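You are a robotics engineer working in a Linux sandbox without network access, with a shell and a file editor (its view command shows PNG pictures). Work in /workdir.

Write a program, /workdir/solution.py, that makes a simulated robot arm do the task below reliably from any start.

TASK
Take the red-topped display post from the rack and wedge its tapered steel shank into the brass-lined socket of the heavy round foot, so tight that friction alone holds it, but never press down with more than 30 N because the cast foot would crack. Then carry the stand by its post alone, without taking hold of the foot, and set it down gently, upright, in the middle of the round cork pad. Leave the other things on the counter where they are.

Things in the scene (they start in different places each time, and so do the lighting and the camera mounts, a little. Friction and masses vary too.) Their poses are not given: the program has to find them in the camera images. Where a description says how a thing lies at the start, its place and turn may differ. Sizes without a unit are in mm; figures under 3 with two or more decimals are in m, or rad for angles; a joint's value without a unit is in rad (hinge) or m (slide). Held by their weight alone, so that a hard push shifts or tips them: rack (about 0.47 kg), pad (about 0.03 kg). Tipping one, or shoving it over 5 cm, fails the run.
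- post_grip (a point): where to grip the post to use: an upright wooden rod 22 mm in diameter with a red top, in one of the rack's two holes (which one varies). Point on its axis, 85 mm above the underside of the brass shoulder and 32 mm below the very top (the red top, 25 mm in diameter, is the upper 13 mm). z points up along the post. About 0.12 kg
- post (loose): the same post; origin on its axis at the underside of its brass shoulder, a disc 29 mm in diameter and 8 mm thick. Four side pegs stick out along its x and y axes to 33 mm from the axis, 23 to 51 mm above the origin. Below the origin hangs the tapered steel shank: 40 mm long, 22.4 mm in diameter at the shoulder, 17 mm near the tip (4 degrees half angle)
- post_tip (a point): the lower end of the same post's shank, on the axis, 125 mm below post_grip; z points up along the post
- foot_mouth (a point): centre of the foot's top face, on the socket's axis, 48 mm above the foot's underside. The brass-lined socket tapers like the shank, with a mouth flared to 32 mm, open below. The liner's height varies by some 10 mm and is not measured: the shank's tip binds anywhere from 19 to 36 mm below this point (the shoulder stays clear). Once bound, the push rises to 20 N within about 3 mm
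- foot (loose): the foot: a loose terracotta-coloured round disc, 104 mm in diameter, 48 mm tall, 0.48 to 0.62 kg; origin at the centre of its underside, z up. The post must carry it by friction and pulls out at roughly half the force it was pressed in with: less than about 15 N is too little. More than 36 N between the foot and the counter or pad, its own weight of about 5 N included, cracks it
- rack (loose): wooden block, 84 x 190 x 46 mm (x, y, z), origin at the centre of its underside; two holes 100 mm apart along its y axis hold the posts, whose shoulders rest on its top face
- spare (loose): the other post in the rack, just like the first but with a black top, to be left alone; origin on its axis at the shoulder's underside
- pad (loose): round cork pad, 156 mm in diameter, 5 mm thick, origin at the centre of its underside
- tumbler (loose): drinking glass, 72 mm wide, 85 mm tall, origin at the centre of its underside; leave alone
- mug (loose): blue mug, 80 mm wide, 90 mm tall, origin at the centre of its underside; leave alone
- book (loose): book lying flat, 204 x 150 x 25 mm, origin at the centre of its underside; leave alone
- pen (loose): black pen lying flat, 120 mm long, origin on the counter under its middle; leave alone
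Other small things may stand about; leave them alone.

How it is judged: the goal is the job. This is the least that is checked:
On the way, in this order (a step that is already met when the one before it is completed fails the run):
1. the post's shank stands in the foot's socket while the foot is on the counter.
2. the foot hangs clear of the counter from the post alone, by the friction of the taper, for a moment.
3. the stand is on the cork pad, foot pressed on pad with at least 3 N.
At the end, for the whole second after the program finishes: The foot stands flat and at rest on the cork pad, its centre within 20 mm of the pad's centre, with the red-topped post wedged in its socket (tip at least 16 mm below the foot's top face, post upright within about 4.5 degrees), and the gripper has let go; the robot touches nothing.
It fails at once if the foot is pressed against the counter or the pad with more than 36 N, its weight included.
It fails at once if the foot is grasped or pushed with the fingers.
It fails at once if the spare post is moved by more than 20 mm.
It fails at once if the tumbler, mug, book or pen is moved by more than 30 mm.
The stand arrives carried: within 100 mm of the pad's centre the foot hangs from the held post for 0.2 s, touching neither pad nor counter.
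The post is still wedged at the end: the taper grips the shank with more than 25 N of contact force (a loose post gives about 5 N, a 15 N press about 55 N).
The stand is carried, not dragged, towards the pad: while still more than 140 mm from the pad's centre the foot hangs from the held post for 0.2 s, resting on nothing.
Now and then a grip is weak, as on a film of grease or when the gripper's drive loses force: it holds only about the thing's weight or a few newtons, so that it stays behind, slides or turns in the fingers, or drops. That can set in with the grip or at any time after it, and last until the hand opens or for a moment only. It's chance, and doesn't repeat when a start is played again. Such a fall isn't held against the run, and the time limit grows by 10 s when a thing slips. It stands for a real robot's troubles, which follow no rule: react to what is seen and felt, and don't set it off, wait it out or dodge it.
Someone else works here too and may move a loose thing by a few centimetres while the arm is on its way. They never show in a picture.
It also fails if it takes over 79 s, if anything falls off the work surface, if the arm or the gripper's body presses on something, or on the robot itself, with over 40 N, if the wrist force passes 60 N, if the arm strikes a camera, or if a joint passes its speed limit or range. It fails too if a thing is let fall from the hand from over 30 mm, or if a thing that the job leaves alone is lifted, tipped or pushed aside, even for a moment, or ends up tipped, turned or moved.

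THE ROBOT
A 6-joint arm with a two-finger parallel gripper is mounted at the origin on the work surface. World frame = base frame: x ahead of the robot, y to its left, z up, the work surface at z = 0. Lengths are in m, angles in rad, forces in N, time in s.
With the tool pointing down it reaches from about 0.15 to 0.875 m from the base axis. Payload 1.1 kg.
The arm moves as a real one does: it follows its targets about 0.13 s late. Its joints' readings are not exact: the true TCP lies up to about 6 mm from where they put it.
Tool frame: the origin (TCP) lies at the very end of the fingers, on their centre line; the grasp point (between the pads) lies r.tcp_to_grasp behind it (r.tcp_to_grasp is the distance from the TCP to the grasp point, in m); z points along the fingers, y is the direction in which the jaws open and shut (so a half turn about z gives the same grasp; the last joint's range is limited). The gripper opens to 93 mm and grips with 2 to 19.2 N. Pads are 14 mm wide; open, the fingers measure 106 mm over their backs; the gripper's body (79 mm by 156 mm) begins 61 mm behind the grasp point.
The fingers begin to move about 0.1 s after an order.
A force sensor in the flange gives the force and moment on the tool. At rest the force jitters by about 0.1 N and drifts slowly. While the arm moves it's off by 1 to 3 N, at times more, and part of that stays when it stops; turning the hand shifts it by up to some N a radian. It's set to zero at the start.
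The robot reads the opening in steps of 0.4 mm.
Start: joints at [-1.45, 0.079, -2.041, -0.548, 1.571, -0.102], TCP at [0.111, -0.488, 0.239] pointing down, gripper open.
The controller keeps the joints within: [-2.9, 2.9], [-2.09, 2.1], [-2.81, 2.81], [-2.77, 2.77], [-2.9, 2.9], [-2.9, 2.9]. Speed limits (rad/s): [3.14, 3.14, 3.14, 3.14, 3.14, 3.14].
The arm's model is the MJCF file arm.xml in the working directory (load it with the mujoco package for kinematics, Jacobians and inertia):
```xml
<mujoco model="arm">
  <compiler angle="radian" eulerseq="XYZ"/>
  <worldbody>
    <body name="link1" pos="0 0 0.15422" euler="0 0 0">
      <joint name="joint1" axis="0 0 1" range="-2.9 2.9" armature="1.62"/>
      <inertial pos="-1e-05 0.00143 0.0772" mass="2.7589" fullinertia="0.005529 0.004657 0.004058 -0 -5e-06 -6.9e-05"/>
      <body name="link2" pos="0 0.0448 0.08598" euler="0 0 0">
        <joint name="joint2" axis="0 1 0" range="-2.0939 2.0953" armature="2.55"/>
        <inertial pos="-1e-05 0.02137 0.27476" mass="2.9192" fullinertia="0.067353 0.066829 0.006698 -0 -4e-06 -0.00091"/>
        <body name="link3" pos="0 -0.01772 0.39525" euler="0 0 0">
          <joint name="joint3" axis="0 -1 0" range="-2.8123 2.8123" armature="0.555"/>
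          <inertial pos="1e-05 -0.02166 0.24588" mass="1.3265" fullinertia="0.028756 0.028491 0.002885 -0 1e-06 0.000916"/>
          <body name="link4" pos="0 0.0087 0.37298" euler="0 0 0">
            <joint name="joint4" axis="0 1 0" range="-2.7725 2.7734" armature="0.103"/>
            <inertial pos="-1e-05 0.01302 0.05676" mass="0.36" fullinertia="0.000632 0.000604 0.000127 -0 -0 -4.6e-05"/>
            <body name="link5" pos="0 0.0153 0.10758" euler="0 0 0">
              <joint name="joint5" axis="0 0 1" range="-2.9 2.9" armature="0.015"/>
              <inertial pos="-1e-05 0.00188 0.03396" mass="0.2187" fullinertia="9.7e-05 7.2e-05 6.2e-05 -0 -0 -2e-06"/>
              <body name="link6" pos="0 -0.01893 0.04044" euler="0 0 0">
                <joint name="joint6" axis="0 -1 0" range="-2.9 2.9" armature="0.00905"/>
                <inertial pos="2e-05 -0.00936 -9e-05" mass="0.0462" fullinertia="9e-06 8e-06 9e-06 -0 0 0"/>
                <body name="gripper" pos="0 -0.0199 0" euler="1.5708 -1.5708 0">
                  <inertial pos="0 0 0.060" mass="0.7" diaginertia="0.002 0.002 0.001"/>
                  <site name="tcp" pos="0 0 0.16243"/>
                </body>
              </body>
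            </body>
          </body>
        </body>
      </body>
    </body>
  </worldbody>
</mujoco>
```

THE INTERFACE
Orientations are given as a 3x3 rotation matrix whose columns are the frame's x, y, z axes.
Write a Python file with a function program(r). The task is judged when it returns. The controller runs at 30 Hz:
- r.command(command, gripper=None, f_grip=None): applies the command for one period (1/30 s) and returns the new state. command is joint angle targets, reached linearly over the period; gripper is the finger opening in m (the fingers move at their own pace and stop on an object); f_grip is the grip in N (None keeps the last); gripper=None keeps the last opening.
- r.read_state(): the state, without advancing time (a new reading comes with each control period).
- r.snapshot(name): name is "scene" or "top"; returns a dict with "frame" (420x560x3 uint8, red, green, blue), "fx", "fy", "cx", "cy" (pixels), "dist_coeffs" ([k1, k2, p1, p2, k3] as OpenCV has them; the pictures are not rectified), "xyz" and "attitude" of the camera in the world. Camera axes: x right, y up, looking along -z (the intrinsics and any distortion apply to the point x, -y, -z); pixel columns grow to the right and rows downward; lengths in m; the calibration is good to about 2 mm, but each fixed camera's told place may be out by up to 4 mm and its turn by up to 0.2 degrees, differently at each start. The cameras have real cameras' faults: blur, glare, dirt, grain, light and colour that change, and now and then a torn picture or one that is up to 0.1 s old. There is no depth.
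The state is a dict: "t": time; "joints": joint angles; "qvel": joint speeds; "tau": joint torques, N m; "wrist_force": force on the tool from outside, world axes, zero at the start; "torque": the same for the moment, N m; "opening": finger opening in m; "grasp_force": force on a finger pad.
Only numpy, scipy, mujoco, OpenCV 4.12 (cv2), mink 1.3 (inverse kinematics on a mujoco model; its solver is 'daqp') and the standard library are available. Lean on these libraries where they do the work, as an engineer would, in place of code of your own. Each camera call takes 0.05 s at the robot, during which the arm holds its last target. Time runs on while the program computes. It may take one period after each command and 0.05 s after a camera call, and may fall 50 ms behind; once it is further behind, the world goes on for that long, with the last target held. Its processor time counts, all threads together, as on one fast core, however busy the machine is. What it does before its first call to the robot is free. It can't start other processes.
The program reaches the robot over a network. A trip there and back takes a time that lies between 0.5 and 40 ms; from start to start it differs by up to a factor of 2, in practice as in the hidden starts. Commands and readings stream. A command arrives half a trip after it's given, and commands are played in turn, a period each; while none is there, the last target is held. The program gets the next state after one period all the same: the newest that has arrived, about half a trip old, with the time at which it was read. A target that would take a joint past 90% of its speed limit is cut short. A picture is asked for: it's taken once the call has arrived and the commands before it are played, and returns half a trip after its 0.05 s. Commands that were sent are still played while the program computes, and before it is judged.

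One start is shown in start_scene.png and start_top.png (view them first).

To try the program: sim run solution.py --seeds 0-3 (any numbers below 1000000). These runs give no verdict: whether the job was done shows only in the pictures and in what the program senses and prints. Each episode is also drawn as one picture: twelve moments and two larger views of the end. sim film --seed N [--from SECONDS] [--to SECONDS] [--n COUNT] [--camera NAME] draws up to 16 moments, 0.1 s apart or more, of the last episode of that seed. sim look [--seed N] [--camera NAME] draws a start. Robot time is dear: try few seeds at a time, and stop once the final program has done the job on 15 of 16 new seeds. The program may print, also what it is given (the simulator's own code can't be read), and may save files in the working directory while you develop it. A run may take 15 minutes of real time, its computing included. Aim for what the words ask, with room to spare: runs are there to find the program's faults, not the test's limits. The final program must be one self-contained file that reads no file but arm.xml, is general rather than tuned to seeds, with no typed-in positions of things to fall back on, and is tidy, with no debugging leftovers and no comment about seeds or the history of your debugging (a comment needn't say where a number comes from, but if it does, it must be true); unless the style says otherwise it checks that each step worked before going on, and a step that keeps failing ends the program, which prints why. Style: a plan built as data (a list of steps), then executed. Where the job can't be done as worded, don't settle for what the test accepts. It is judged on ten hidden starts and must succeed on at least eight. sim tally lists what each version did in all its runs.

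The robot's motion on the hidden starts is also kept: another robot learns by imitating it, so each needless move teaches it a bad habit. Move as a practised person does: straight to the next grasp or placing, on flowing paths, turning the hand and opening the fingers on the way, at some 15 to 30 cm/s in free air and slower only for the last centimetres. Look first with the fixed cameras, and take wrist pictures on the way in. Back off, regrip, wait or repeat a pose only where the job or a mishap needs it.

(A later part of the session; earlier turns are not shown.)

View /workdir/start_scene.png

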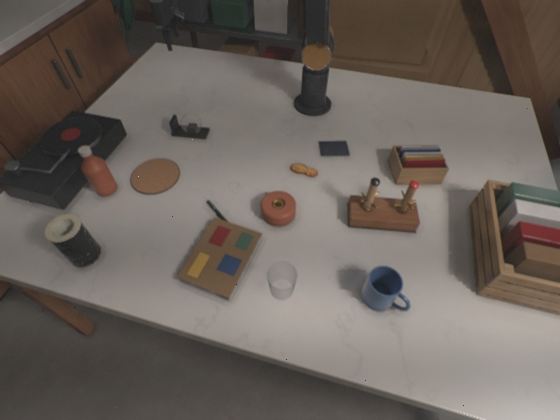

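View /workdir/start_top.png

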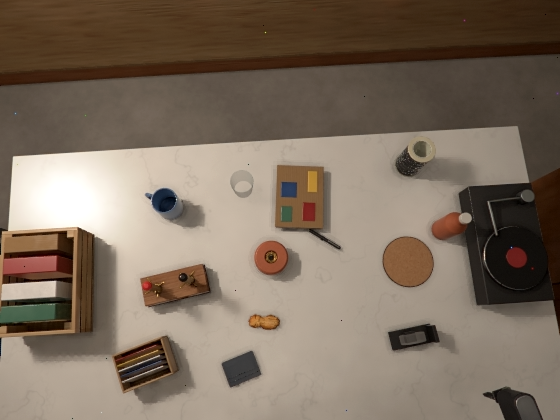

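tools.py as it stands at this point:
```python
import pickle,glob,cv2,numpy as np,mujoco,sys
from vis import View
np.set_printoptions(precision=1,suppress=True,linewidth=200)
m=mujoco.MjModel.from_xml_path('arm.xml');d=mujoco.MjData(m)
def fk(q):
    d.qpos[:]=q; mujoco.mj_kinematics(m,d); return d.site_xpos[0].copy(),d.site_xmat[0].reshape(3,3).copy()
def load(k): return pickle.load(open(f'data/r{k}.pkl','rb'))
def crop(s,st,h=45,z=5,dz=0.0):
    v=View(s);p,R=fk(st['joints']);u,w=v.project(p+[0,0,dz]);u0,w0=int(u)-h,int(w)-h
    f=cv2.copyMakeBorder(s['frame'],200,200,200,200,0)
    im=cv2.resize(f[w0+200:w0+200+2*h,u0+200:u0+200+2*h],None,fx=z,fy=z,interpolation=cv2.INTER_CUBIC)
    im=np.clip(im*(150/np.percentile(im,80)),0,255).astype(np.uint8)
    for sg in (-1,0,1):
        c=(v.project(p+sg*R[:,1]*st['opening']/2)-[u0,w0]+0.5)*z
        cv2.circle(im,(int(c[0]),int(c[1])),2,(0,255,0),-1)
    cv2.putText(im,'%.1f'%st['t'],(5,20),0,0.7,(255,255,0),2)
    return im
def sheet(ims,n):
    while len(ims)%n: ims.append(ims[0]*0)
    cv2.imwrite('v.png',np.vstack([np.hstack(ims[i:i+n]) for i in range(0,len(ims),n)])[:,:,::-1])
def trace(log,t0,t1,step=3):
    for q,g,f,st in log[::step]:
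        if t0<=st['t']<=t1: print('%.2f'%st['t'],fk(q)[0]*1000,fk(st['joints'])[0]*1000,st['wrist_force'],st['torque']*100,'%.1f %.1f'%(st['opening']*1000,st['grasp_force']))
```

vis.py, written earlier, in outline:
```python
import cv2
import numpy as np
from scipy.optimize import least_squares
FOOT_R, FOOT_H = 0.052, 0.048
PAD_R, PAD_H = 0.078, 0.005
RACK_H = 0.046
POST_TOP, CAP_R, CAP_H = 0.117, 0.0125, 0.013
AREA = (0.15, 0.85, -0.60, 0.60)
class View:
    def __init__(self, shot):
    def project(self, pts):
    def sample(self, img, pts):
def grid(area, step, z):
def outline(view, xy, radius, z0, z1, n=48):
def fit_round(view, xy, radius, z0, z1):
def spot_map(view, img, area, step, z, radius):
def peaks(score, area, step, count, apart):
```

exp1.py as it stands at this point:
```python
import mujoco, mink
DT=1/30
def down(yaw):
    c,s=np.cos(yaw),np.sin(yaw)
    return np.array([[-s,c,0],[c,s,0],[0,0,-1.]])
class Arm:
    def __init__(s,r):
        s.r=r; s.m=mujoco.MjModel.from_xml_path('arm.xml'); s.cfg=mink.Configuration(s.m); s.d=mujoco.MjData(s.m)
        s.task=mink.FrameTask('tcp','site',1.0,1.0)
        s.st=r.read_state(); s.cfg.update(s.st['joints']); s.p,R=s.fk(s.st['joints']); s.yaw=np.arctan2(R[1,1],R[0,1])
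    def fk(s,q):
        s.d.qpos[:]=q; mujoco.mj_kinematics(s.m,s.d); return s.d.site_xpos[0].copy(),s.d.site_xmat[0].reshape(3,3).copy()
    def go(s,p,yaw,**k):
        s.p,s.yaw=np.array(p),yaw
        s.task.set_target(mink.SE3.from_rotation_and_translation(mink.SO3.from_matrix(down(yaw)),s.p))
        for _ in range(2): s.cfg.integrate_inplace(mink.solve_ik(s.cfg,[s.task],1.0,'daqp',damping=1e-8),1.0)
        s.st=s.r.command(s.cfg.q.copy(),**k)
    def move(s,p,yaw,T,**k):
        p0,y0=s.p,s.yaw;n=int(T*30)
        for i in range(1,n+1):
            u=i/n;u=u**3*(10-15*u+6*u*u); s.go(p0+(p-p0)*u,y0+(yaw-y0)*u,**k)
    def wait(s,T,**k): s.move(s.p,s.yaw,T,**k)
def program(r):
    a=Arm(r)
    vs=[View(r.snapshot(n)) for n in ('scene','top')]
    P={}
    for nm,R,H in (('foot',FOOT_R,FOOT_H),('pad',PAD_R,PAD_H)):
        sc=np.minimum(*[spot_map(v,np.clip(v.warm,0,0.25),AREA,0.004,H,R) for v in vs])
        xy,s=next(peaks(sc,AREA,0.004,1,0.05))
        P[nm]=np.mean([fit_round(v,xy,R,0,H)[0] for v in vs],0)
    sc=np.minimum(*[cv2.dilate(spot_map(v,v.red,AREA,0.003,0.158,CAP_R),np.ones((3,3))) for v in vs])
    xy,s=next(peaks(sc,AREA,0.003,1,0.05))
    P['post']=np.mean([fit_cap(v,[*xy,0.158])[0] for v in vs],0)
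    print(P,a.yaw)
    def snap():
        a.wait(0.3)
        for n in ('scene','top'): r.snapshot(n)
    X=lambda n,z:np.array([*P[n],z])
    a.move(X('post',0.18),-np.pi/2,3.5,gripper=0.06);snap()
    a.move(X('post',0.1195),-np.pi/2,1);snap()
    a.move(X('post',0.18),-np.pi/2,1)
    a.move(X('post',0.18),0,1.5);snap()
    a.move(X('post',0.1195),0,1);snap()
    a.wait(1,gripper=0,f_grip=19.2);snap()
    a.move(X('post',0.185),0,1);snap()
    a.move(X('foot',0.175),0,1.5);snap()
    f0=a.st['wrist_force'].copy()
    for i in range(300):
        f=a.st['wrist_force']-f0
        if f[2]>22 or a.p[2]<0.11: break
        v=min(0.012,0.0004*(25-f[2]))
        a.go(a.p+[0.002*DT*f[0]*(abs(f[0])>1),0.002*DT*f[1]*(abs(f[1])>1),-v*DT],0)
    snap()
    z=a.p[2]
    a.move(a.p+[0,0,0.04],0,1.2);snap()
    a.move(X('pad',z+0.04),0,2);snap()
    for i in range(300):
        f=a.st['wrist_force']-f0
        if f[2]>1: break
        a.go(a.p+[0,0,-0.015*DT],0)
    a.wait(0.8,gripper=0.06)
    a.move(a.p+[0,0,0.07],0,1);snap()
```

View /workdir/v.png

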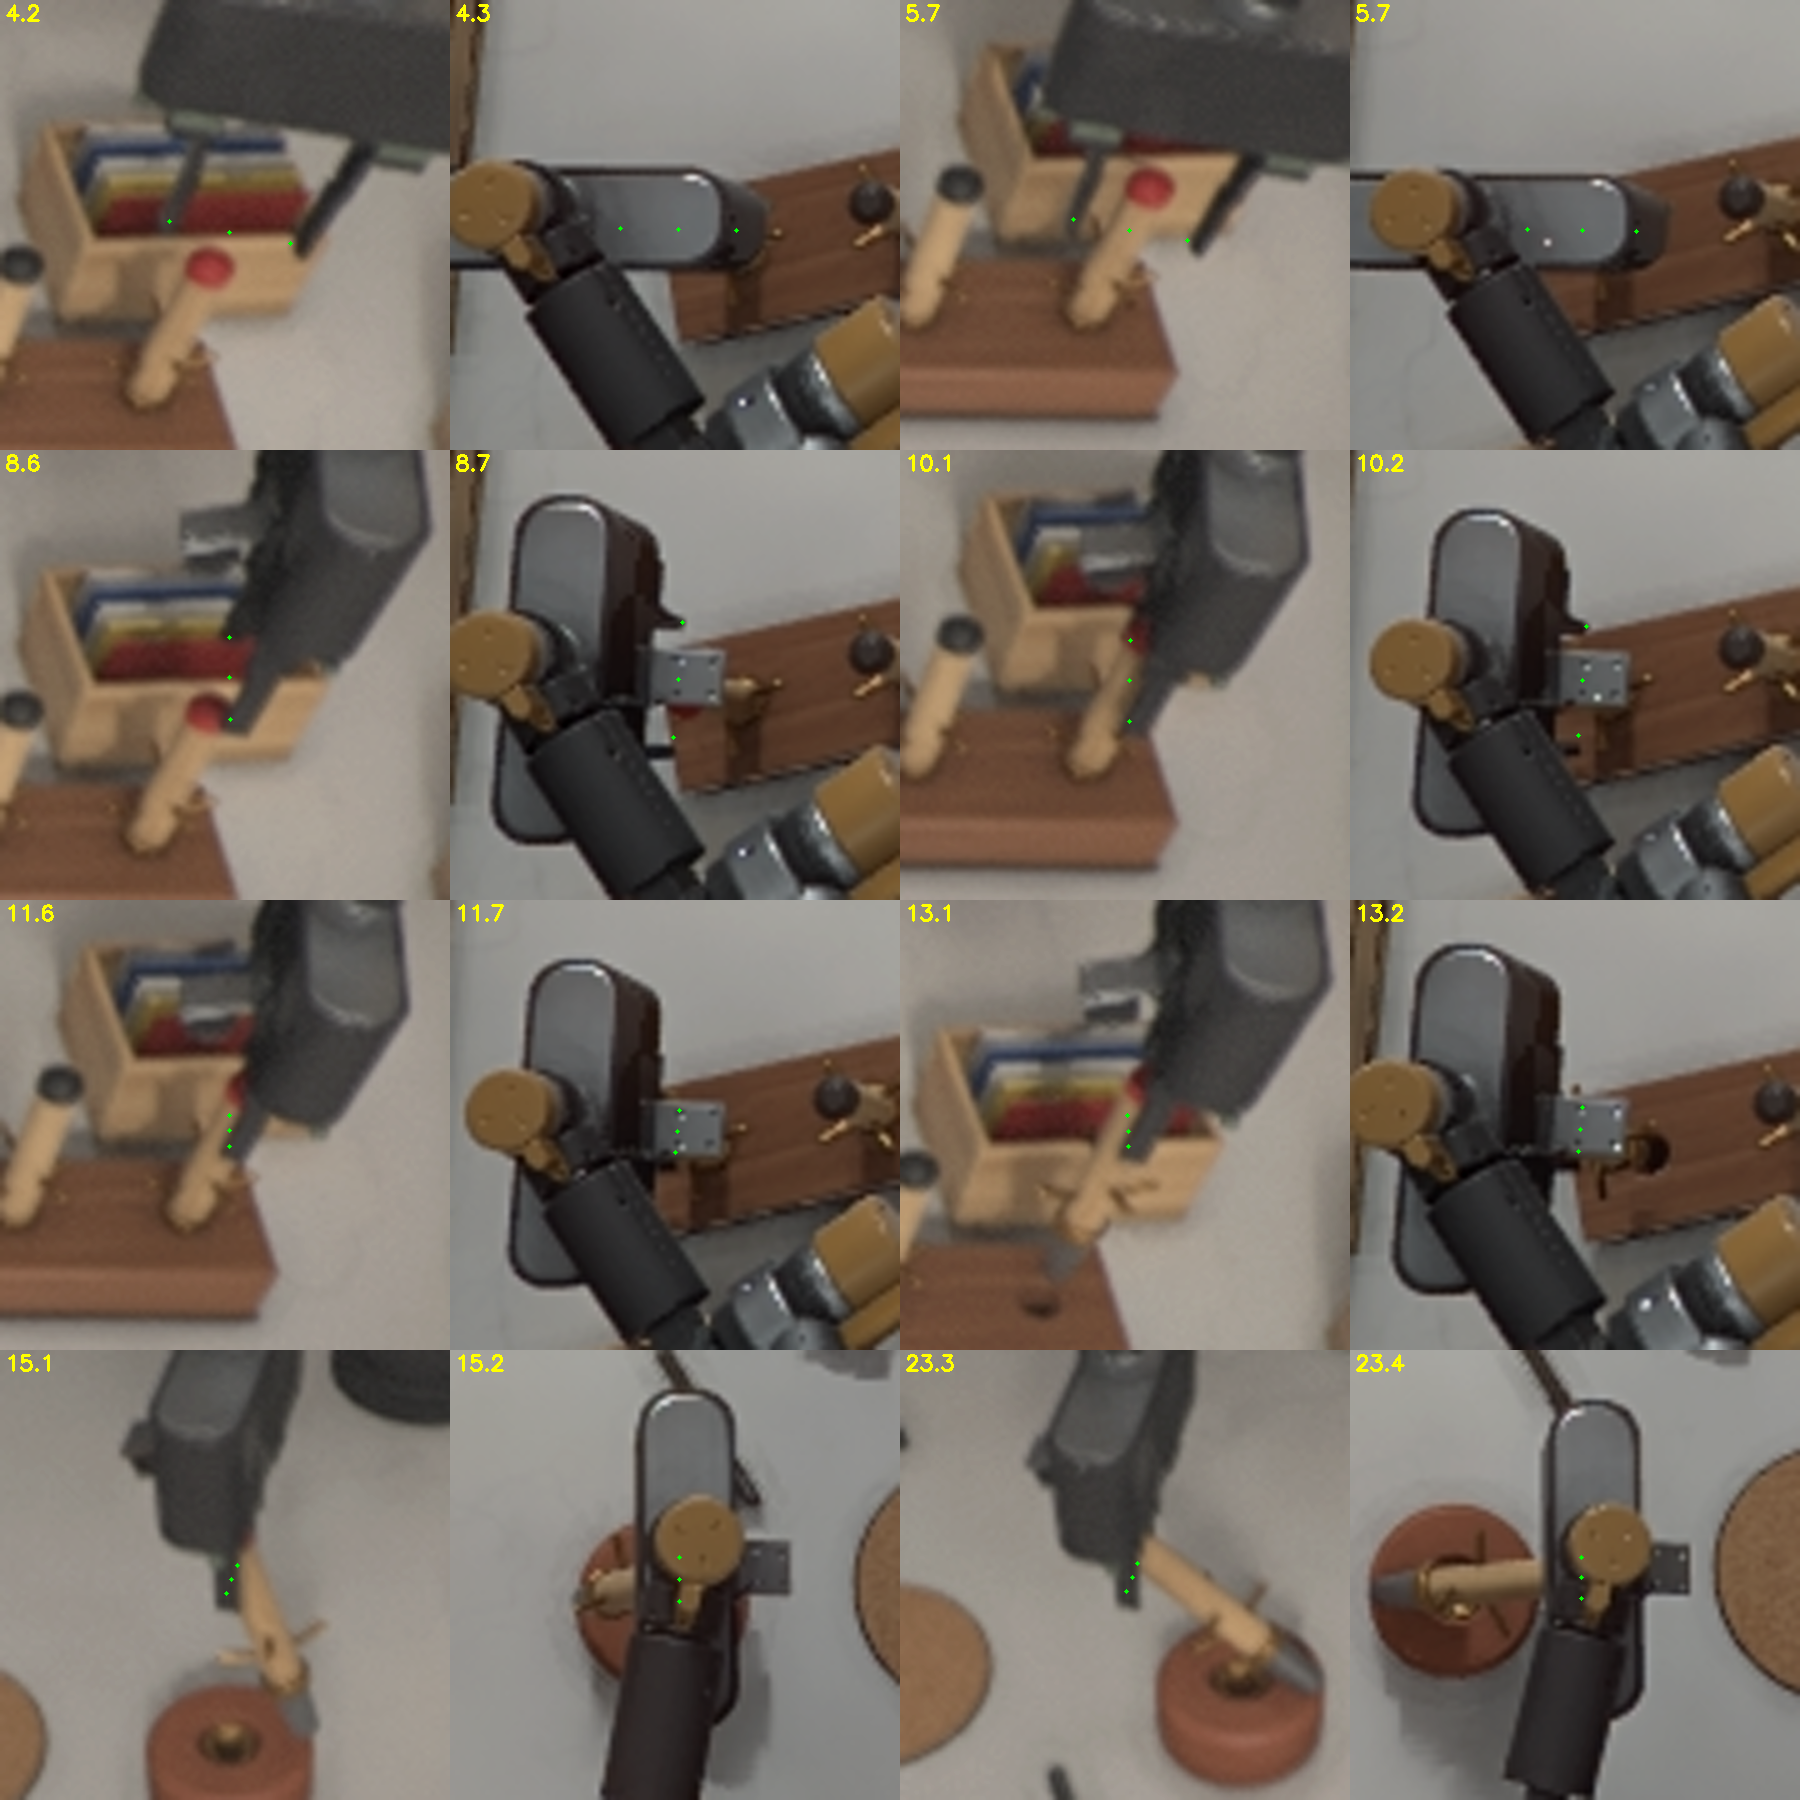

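```bash
cd /workdir; python - <<'E'
s=open('exp1.py').read()
s=s[:s.index("    a.move(X('post',0.18),-np.pi/2,3.5")]
s+='''    Y=-2.62
    a.move(X('post',0.18),Y,3.5,gripper=0.0);snap()
    print('closed',a.st['opening'],a.st['grasp_force'])
    a.wait(0.7,gripper=0.06);snap()
    for z in (0.147,0.133,0.1195,0.112,0.105):
        a.move(X('post',z),Y,0.8); a.wait(0.2); f0=a.st['wrist_force'].copy()
        a.wait(0.8,gripper=0,f_grip=4); o=a.st['opening']
        a.wait(0.5,f_grip=19.2)
        print(z,o,a.st['opening'],a.st['grasp_force'],a.st['wrist_force']-f0)
        if z in (0.147,0.1195,0.105):
            snap()
            p0=a.p.copy()
            for i in range(60):
                f=a.st['wrist_force']-f0
                if f[2]>29 or a.p[2]<p0[2]-0.011: break
                a.go(a.p+[0,0,-0.006*DT],Y)
            a.wait(0.2)
            print('push',a.p-p0,a.fk(a.st['joints'])[0]-p0,a.st['wrist_force']-f0)
            a.move(p0+[0,0,-0.002],Y,0.5)
        a.wait(0.5,gripper=0.05)
    a.move(X('post',0.2),Y,1);snap()
'''
open('exp2.py','w').write(s)
E
cat vis.py exp2.py rec.py > run.py; sim run run.py --seeds 2
```

```text
seed 2: ran (30.59 s, 0.25 s of it while the program computed)
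  peaks (forces smoothed over 0.04 s; joint_speed as a share of its limit): {'wrist_N': 32.95, 'joint_speed': 0.41}
  printed:
    [0.00] {'foot': array([ 0.59903123, -0.1204649 ]), 'pad': array([ 0.53193626, -0.39340601]), 'post': array([0.44877556, 0.19447401])} -2.918796376592162
    [4.21] closed 0.000396 0.0
    [7.85] 0.147 0.024551999999999997 0.02376 19.19982708950556 [-0.16987366  0.34088119  0.86533676]
    [10.36] push [ 0.     0.    -0.011] [ 0.00784606  0.00231456 -0.00098599] [-2.24132497 -1.23895018 28.45032342]
    [13.66] 0.133 0.02376 0.023364 19.198455399782688 [-0.1402143  -0.20833694  1.01572391]
    [16.46] 0.1195 0.02376 0.022968 19.181416918800096 [-0.25045858 -0.04552765  0.07597048]
    [18.59] push [ 0.      0.     -0.0088] [ 0.00617631  0.0019592  -0.00063971] [-6.85147642 -2.91796898 30.67782128]
    [21.89] 0.112 0.023364 0.022572 19.136050019260438 [ 0.73650939  0.7067284  -0.09322034]
    [24.69] 0.105 0.021779999999999997 0.021779999999999997 18.81576234836814 [ 0.54292713 -0.27005423  0.27955578]
    [26.80] push [ 0.      0.     -0.0086] [ 0.00606683  0.00165351 -0.00068252] [-7.95019136 -3.19942734 31.55772492]
    log 97379
seed 2 drawn, picture: /workdir/pics/film_6_2.png
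1 run
```

```bash
cd /workdir; python -c "
from tools import *
log,sh=load(97379)
sheet([crop(s,st,dz=0.02 if n=='scene' else 0.1) for n,s,st in sh[2:18]],4)
trace(log,16.5,19.8,2)"
```

View /workdir/v.png

```text
16.56 [448.8 194.5 119.5] [448.7 194.5 119.5] [-0.4  0.8  0.7] [-1.7  2.5 -1.8] 23.0 19.2
16.62 [448.8 194.5 119.5] [448.7 194.5 119.5] [-0.5  0.8  0.6] [-2.8  1.9 -2. ] 23.0 19.2
16.69 [448.8 194.5 119.5] [448.7 194.5 119.5] [-0.3  0.5  0.7] [-1.3  2.3 -2.4] 23.0 19.2
16.76 [448.8 194.5 119.5] [448.7 194.5 119.5] [-0.4  0.7  0.6] [-2.6  3.2 -1.4] 23.0 19.2
16.99 [448.8 194.5 119.1] [448.7 194.5 119.5] [-0.4  0.7  0.8] [-1.5  1.8 -1.2] 23.0 19.2
17.06 [448.8 194.5 118.7] [448.8 194.5 119.4] [-0.7  0.5  2.1] [-6.4 12.6 -1.9] 23.0 19.2
17.12 [448.8 194.5 118.3] [449.  194.5 119.4] [-1.1  0.4  2.9] [-8.6 16.8 -2.7] 23.0 19.2
17.19 [448.8 194.5 117.9] [449.2 194.6 119.4] [-1.7 -0.   4.9] [-13.   24.1  -1.2] 23.0 19.2
17.26 [448.8 194.5 117.5] [449.5 194.7 119.3] [-1.8 -0.1  6.8] [-15.7  33.1  -1. ] 23.0 19.2
17.32 [448.8 194.5 117.1] [449.8 194.8 119.3] [-2.1  0.   8.2] [-19.   39.6  -2. ] 23.0 19.2
17.39 [448.8 194.5 116.7] [450.  194.9 119.3] [-2.4 -0.3  9.6] [-21.4  45.8  -2.4] 23.0 19.2
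17.46 [448.8 194.5 116.3] [450.3 194.9 119.3] [-3.  -0.7 10.8] [-26.7  61.   -2.1] 23.0 19.2
17.52 [448.8 194.5 115.9] [450.5 195.  119.2] [-3.5 -0.9 12.3] [-32.4  71.   -1.6] 23.0 19.2
17.59 [448.8 194.5 115.5] [450.8 195.1 119.2] [-3.2 -1.2 14.1] [-34.1  77.4  -0.7] 23.0 19.3
17.66 [448.8 194.5 115.1] [451.1 195.2 119.2] [-4.  -1.4 15.4] [-35.8  81.3  -0.6] 23.0 19.3
17.73 [448.8 194.5 114.7] [451.4 195.3 119.2] [-4.4 -1.5 16.8] [-39.4  88.8  -0.8] 23.0 19.3
17.79 [448.8 194.5 114.3] [451.7 195.4 119.1] [-4.9 -1.5 18.4] [-40.6  92.8  -0.9] 23.0 19.3
17.86 [448.8 194.5 113.9] [451.9 195.5 119.1] [-5.3 -1.4 20. ] [-41.6  98.7  -0.3] 23.0 19.3
17.93 [448.8 194.5 113.5] [452.2 195.5 119.1] [-5.6 -1.7 21.1] [-45.4 104.5  -0.6] 23.0 19.3
17.99 [448.8 194.5 113.1] [452.5 195.6 119. ] [-5.7 -1.7 22.7] [-46.3 109.1   0.1] 23.0 19.3
18.06 [448.8 194.5 112.7] [452.8 195.7 119. ] [-5.7 -1.8 23.9] [-48.7 115.7   1.2] 23.0 19.3
18.12 [448.8 194.5 112.3] [453.1 195.8 119. ] [-5.9 -1.5 25. ] [-49.5 118.6   0.4] 23.0 19.3
18.19 [448.8 194.5 111.9] [453.4 195.9 119. ] [-5.7 -1.7 26.4] [-51.8 124.   -0.2] 23.0 19.3
18.26 [448.8 194.5 111.5] [453.7 196.  119. ] [-5.9 -1.4 27.9] [-54.4 127.9   0.9] 23.0 19.4
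18.32 [448.8 194.5 111.1] [454.  196.1 119. ] [-6.5 -1.5 28.9] [-55.7 131.7   1.6] 23.0 19.4
18.39 [448.8 194.5 110.7] [454.3 196.2 118.9] [-6.9 -1.8 29.7] [-59.9 136.3   2.5] 23.0 19.4
18.46 [448.8 194.5 110.7] [454.6 196.4 118.9] [-7.1 -1.9 31.1] [-63.7 138.9   1.5] 23.0 19.4
18.52 [448.8 194.5 110.7] [454.9 196.4 118.9] [-7.3 -1.8 31. ] [-65.7 140.2   2.7] 23.0 19.4
18.59 [448.8 194.5 110.7] [455.  196.4 118.9] [-7.2 -2.  31.2] [-67.5 135.   -1.3] 23.0 19.4
18.66 [448.8 194.5 110.8] [455.  196.4 118.9] [-7.2 -1.9 31.1] [-67.5 137.    0. ] 23.0 19.4
18.73 [448.8 194.5 111.5] [455.  196.4 118.9] [-7.2 -2.  31.2] [-67.9 136.8  -0.7] 23.0 19.4
18.79 [448.8 194.5 112.9] [455.  196.4 118.9] [-7.3 -2.  31.2] [-66.9 136.4  -0.1] 23.0 19.4
18.86 [448.8 194.5 114.5] [454.9 196.4 118.9] [-6.2 -1.5 29.6] [-60.3 119.5  -0.9] 23.0 19.4
18.93 [448.8 194.5 116.1] [454.4 196.3 118.9] [-2.2  0.  20.8] [-20.2  31.1   2.4] 23.0 19.2
18.99 [448.8 194.5 117.1] [453.6 196.1 119. ] [ 1.7  1.6 13.4] [ 15.1 -42.5   1.5] 23.0 19.2
19.06 [448.8 194.5 117.5] [452.7 195.9 119. ] [1.9 1.1 9.4] [ 22.7 -56.3   1.1] 23.0 19.2
19.12 [448.8 194.5 117.5] [451.9 195.6 119.1] [2.  0.8 7.4] [ 17.8 -49.3  -0.4] 23.0 19.2
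19.19 [448.8 194.5 117.5] [451.5 195.5 119.1] [1.8 1.3 6.5] [ 18.  -47.2  -0.1] 23.0 19.2
19.26 [448.8 194.5 117.5] [450.2 195.1 118. ] [-0.2  0.1 -0.4] [ 1.8  0.7 -0.7] 26.1 0.0
19.32 [448.8 194.5 117.5] [448.5 194.5 116.7] [0.5 0.7 0.2] [0.1 1.2 0.4] 40.8 0.0
19.39 [448.8 194.5 117.5] [448.3 194.5 116.6] [0.8 0.5 0.1] [ 1.5  0.4 -0.5] 47.9 0.0
19.46 [448.8 194.5 117.5] [448.3 194.5 116.6] [ 1.   0.4 -0.1] [-0.1 -0.1 -1.1] 49.5 0.0
19.52 [448.8 194.5 117.5] [448.3 194.5 116.6] [0.8 0.4 0.1] [0.1 0.3 0.5] 49.9 0.0
19.59 [448.8 194.5 117.5] [448.3 194.5 116.5] [ 0.3  0.3 -0.1] [ 0.  -0.4 -0.2] 49.9 0.0
19.66 [448.8 194.5 117.5] [448.2 194.5 116.5] [ 0.7  0.5 -0. ] [ 0.7 -0.7 -0.8] 49.9 0.0
19.73 [448.8 194.5 117.3] [448.2 194.4 116.6] [0.5 0.2 0. ] [-0.3  0.   0.4] 49.9 0.0
19.79 [448.8 194.5 116.9] [448.3 194.5 116.7] [0.7 0.6 0.1] [ 0.6 -0.1 -0.5] 49.9 0.0
```

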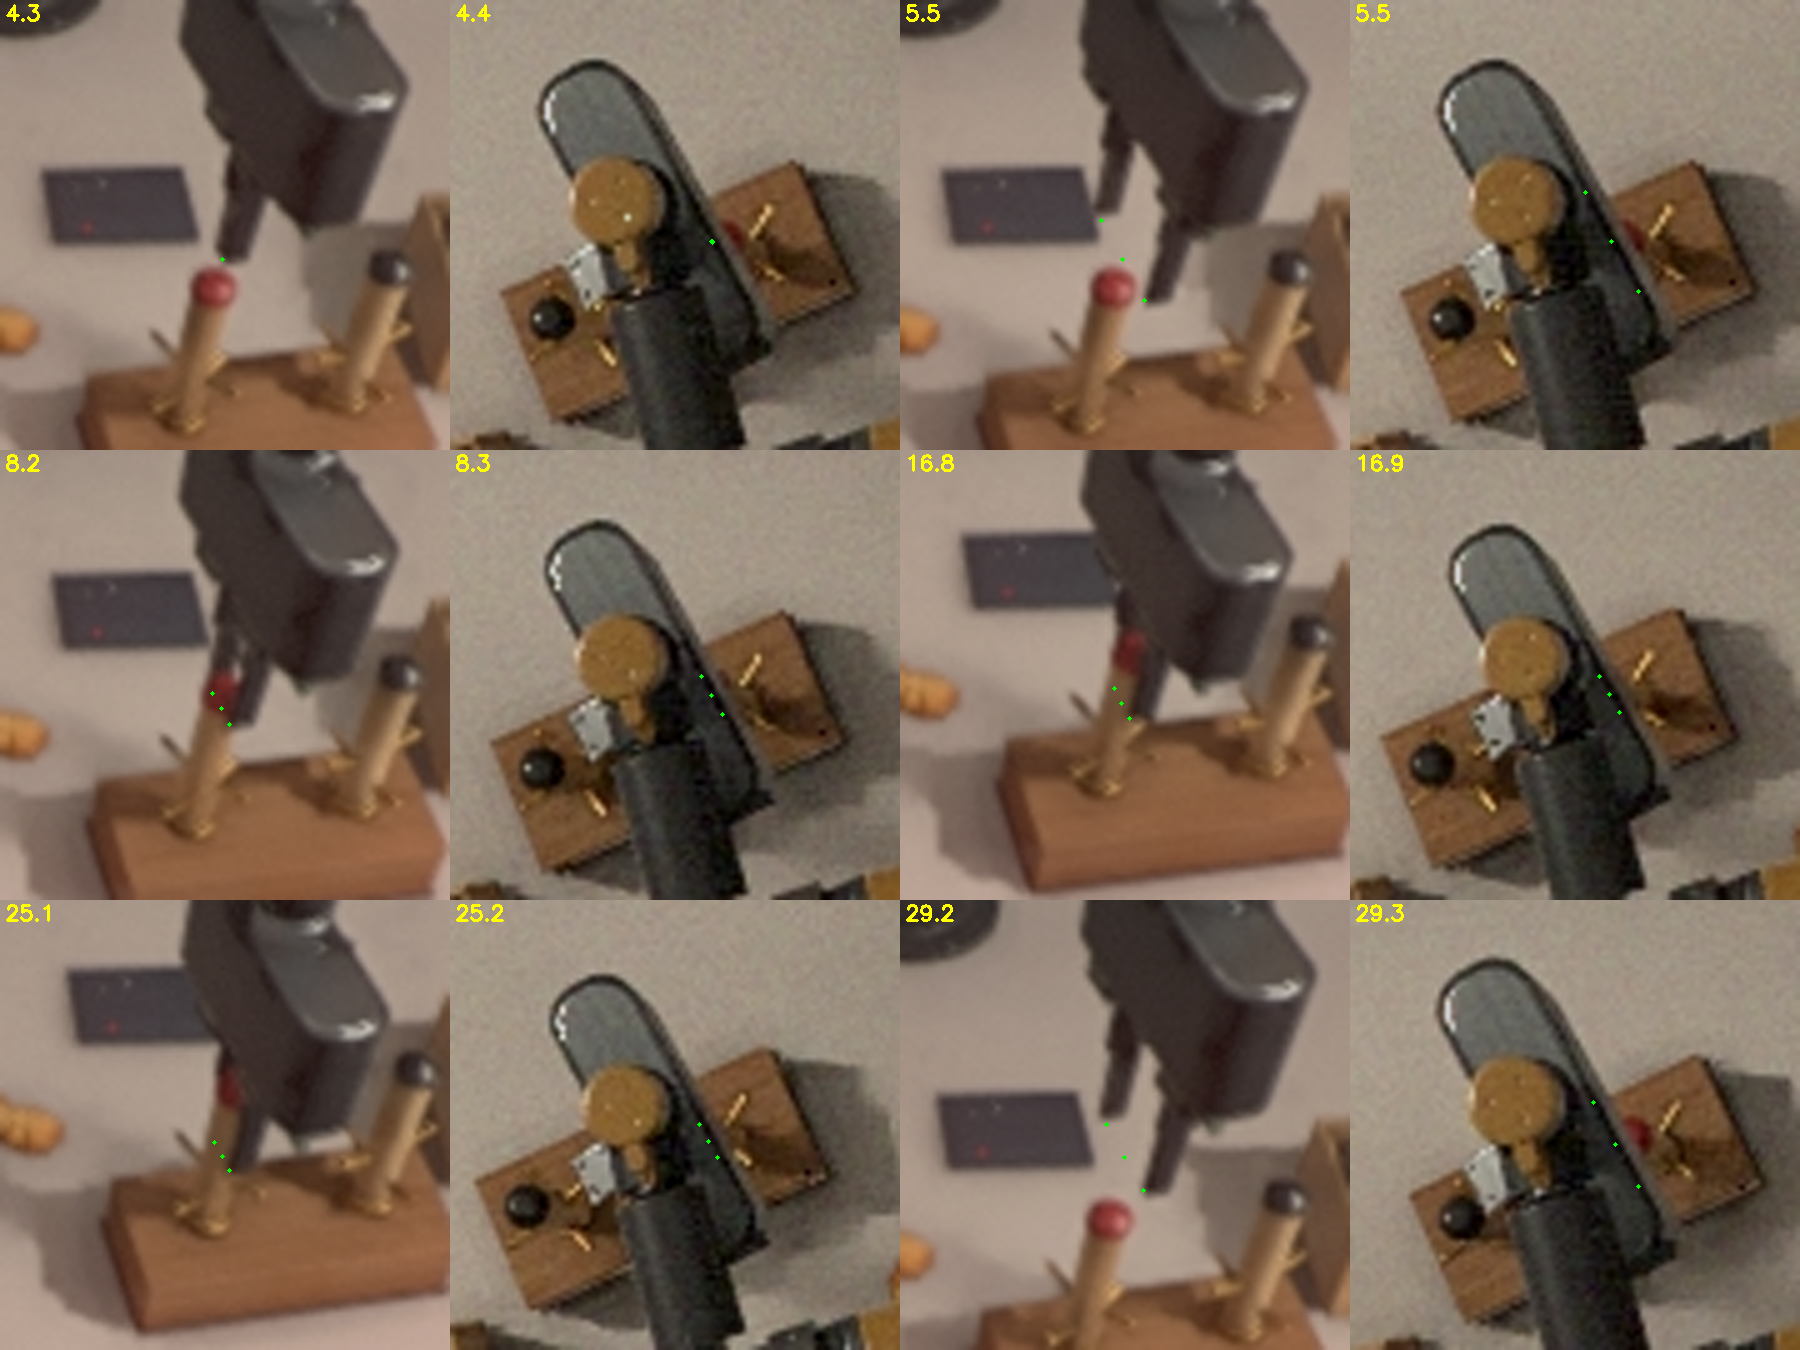

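```bash
cd /workdir; cat > a.py <<'E'
from tools import *
from vis import *
np.set_printoptions(precision=4)
for key,rng in ((97379,[(8.5,10.4),(17,18.6),(25.3,26.8)]),(98615,[(17.3,23)])):
  log,sh=load(key)
  X=[];Y=[]
  for a,b in rng:
    L=[i for i,l in enumerate(log) if a<=l[3]['t']<=b]
    s0=log[L[0]-3][3]
    for i in L:
        st=log[i][3]; fk(st['joints']); mujoco.mj_comPos(m,d)
        jp=np.zeros((3,6));jr=np.zeros((3,6));mujoco.mj_jac(m,d,jp,jr,d.xpos[-1],m.nbody-1)
        X.append(jp.T@(st['wrist_force']-s0['wrist_force'])+jr.T@(st['torque']-s0['torque'])); Y.append(st['joints']-log[i-4][0])
  X=np.array(X);Y=np.array(Y)
  c=(X*Y).sum(0)/(X*X).sum(0);print('K',1/c,'res',(Y-X*c).std(0),'rng',np.abs(X).max(0))
np.set_printoptions(precision=1)
ims=[]
for key in (98615,97379):
  log,sh=load(key)
  for k in range(2,16,2):
    out=[]
    for n,s,st in sh[k:k+2]:
        p,R=fk(st['joints']);v=View(s);h=0.215
        c=p-R[:,2]*h
        xy=c[:2]
        for _ in range(2): xy,q,dr=fit_round(v,xy,0.022,c[2]-0.004,c[2])
        out.append(((xy-c[:2])*1000,round(q,2),round(dr*1000,1)))
        if k in(2,6,14): ims.append(crop(s,st,h=20,z=11,dz=h))
    print(p*1000,out)
sheet(ims,4)
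E
python a.py
```

View /workdir/v.png

```text
K [-16584.2444   1623.0101    956.6796    364.8299    361.9667    654.3018] res [0.0001 0.0003 0.0006 0.0004 0.0002 0.0001] rng [ 0.5845 13.7758  9.6122  3.5927  0.2637  0.064 ]
K [13981.0332  1963.9077  1249.7334   965.5728   369.5141   264.3884] res [0.0003 0.0004 0.0012 0.0013 0.0006 0.0002] rng [1.9758 5.8782 4.7687 1.6955 0.7085 0.0839]
[436.2 387.1 180.1] [(array([-17. ,   9.7]), np.float64(0.44), np.float64(-0.8)), (array([-2.3, 12.6]), np.float64(0.92), np.float64(-3.3))]
[436.3 387.3 119.8] [(array([-20.7,   4.4]), np.float64(0.62), np.float64(2.8)), (array([-2.6, 12.7]), np.float64(0.92), np.float64(-3.4))]
[436.2 387.2 180.1] [(array([-13. ,   8.3]), np.float64(0.69), np.float64(-3.9)), (array([-2.1, 12.4]), np.float64(0.92), np.float64(-3.4))]
[436.3 387.3 119.8] [(array([-20.7,   4.2]), np.float64(0.6), np.float64(2.6)), (array([-2.7, 12.3]), np.float64(0.92), np.float64(-3.3))]
[436.2 387.2 119.5] [(array([-20.7,   4.4]), np.float64(0.65), np.float64(2.7)), (array([-2.7, 12.3]), np.float64(0.9), np.float64(-3.3))]
[436.1 387.1 184.7] [(array([-13.2,   8.1]), np.float64(0.67), np.float64(-4.1)), (array([-2.2, 12.5]), np.float64(0.88), np.float64(-3.4))]
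[459.3 -30.9 175. ] [(array([-17.8,   0.2]), np.float64(0.54), np.float64(1.1)), (array([1. , 4.9]), np.float64(0.92), np.float64(-3.5))]
[448.8 194.4 180. ] [(array([-31.7,   3.2]), np.float64(0.67), np.float64(1.0)), (array([2.8, 7.9]), np.float64(0.92), np.float64(-3.4))]
[448.8 194.5 180. ] [(array([-31.6,   3.6]), np.float64(0.54), np.float64(0.4)), (array([2.7, 7.8]), np.float64(0.88), np.float64(-3.4))]
[448.9 194.5 147.1] [(array([-31.4,   6.4]), np.float64(0.5), np.float64(-0.3)), (array([2.3, 7.4]), np.float64(0.96), np.float64(-3.3))]
[448.7 194.5 119.5] [(array([-29.3,   4.1]), np.float64(0.5), np.float64(0.1)), (array([2.7, 7.7]), np.float64(0.85), np.float64(-3.8))]
[448.7 194.4 104.9] [(array([-29.8,   1.2]), np.float64(0.65), np.float64(1.8)), (array([2.8, 7.4]), np.float64(0.92), np.float64(-3.6))]
[448.7 194.4 199.7] [(array([-28.2,  -1.3]), np.float64(0.35), np.float64(-0.4)), (array([3.1, 8.5]), np.float64(0.94), np.float64(-3.6))]
[448.7 194.4 199.7] []
```

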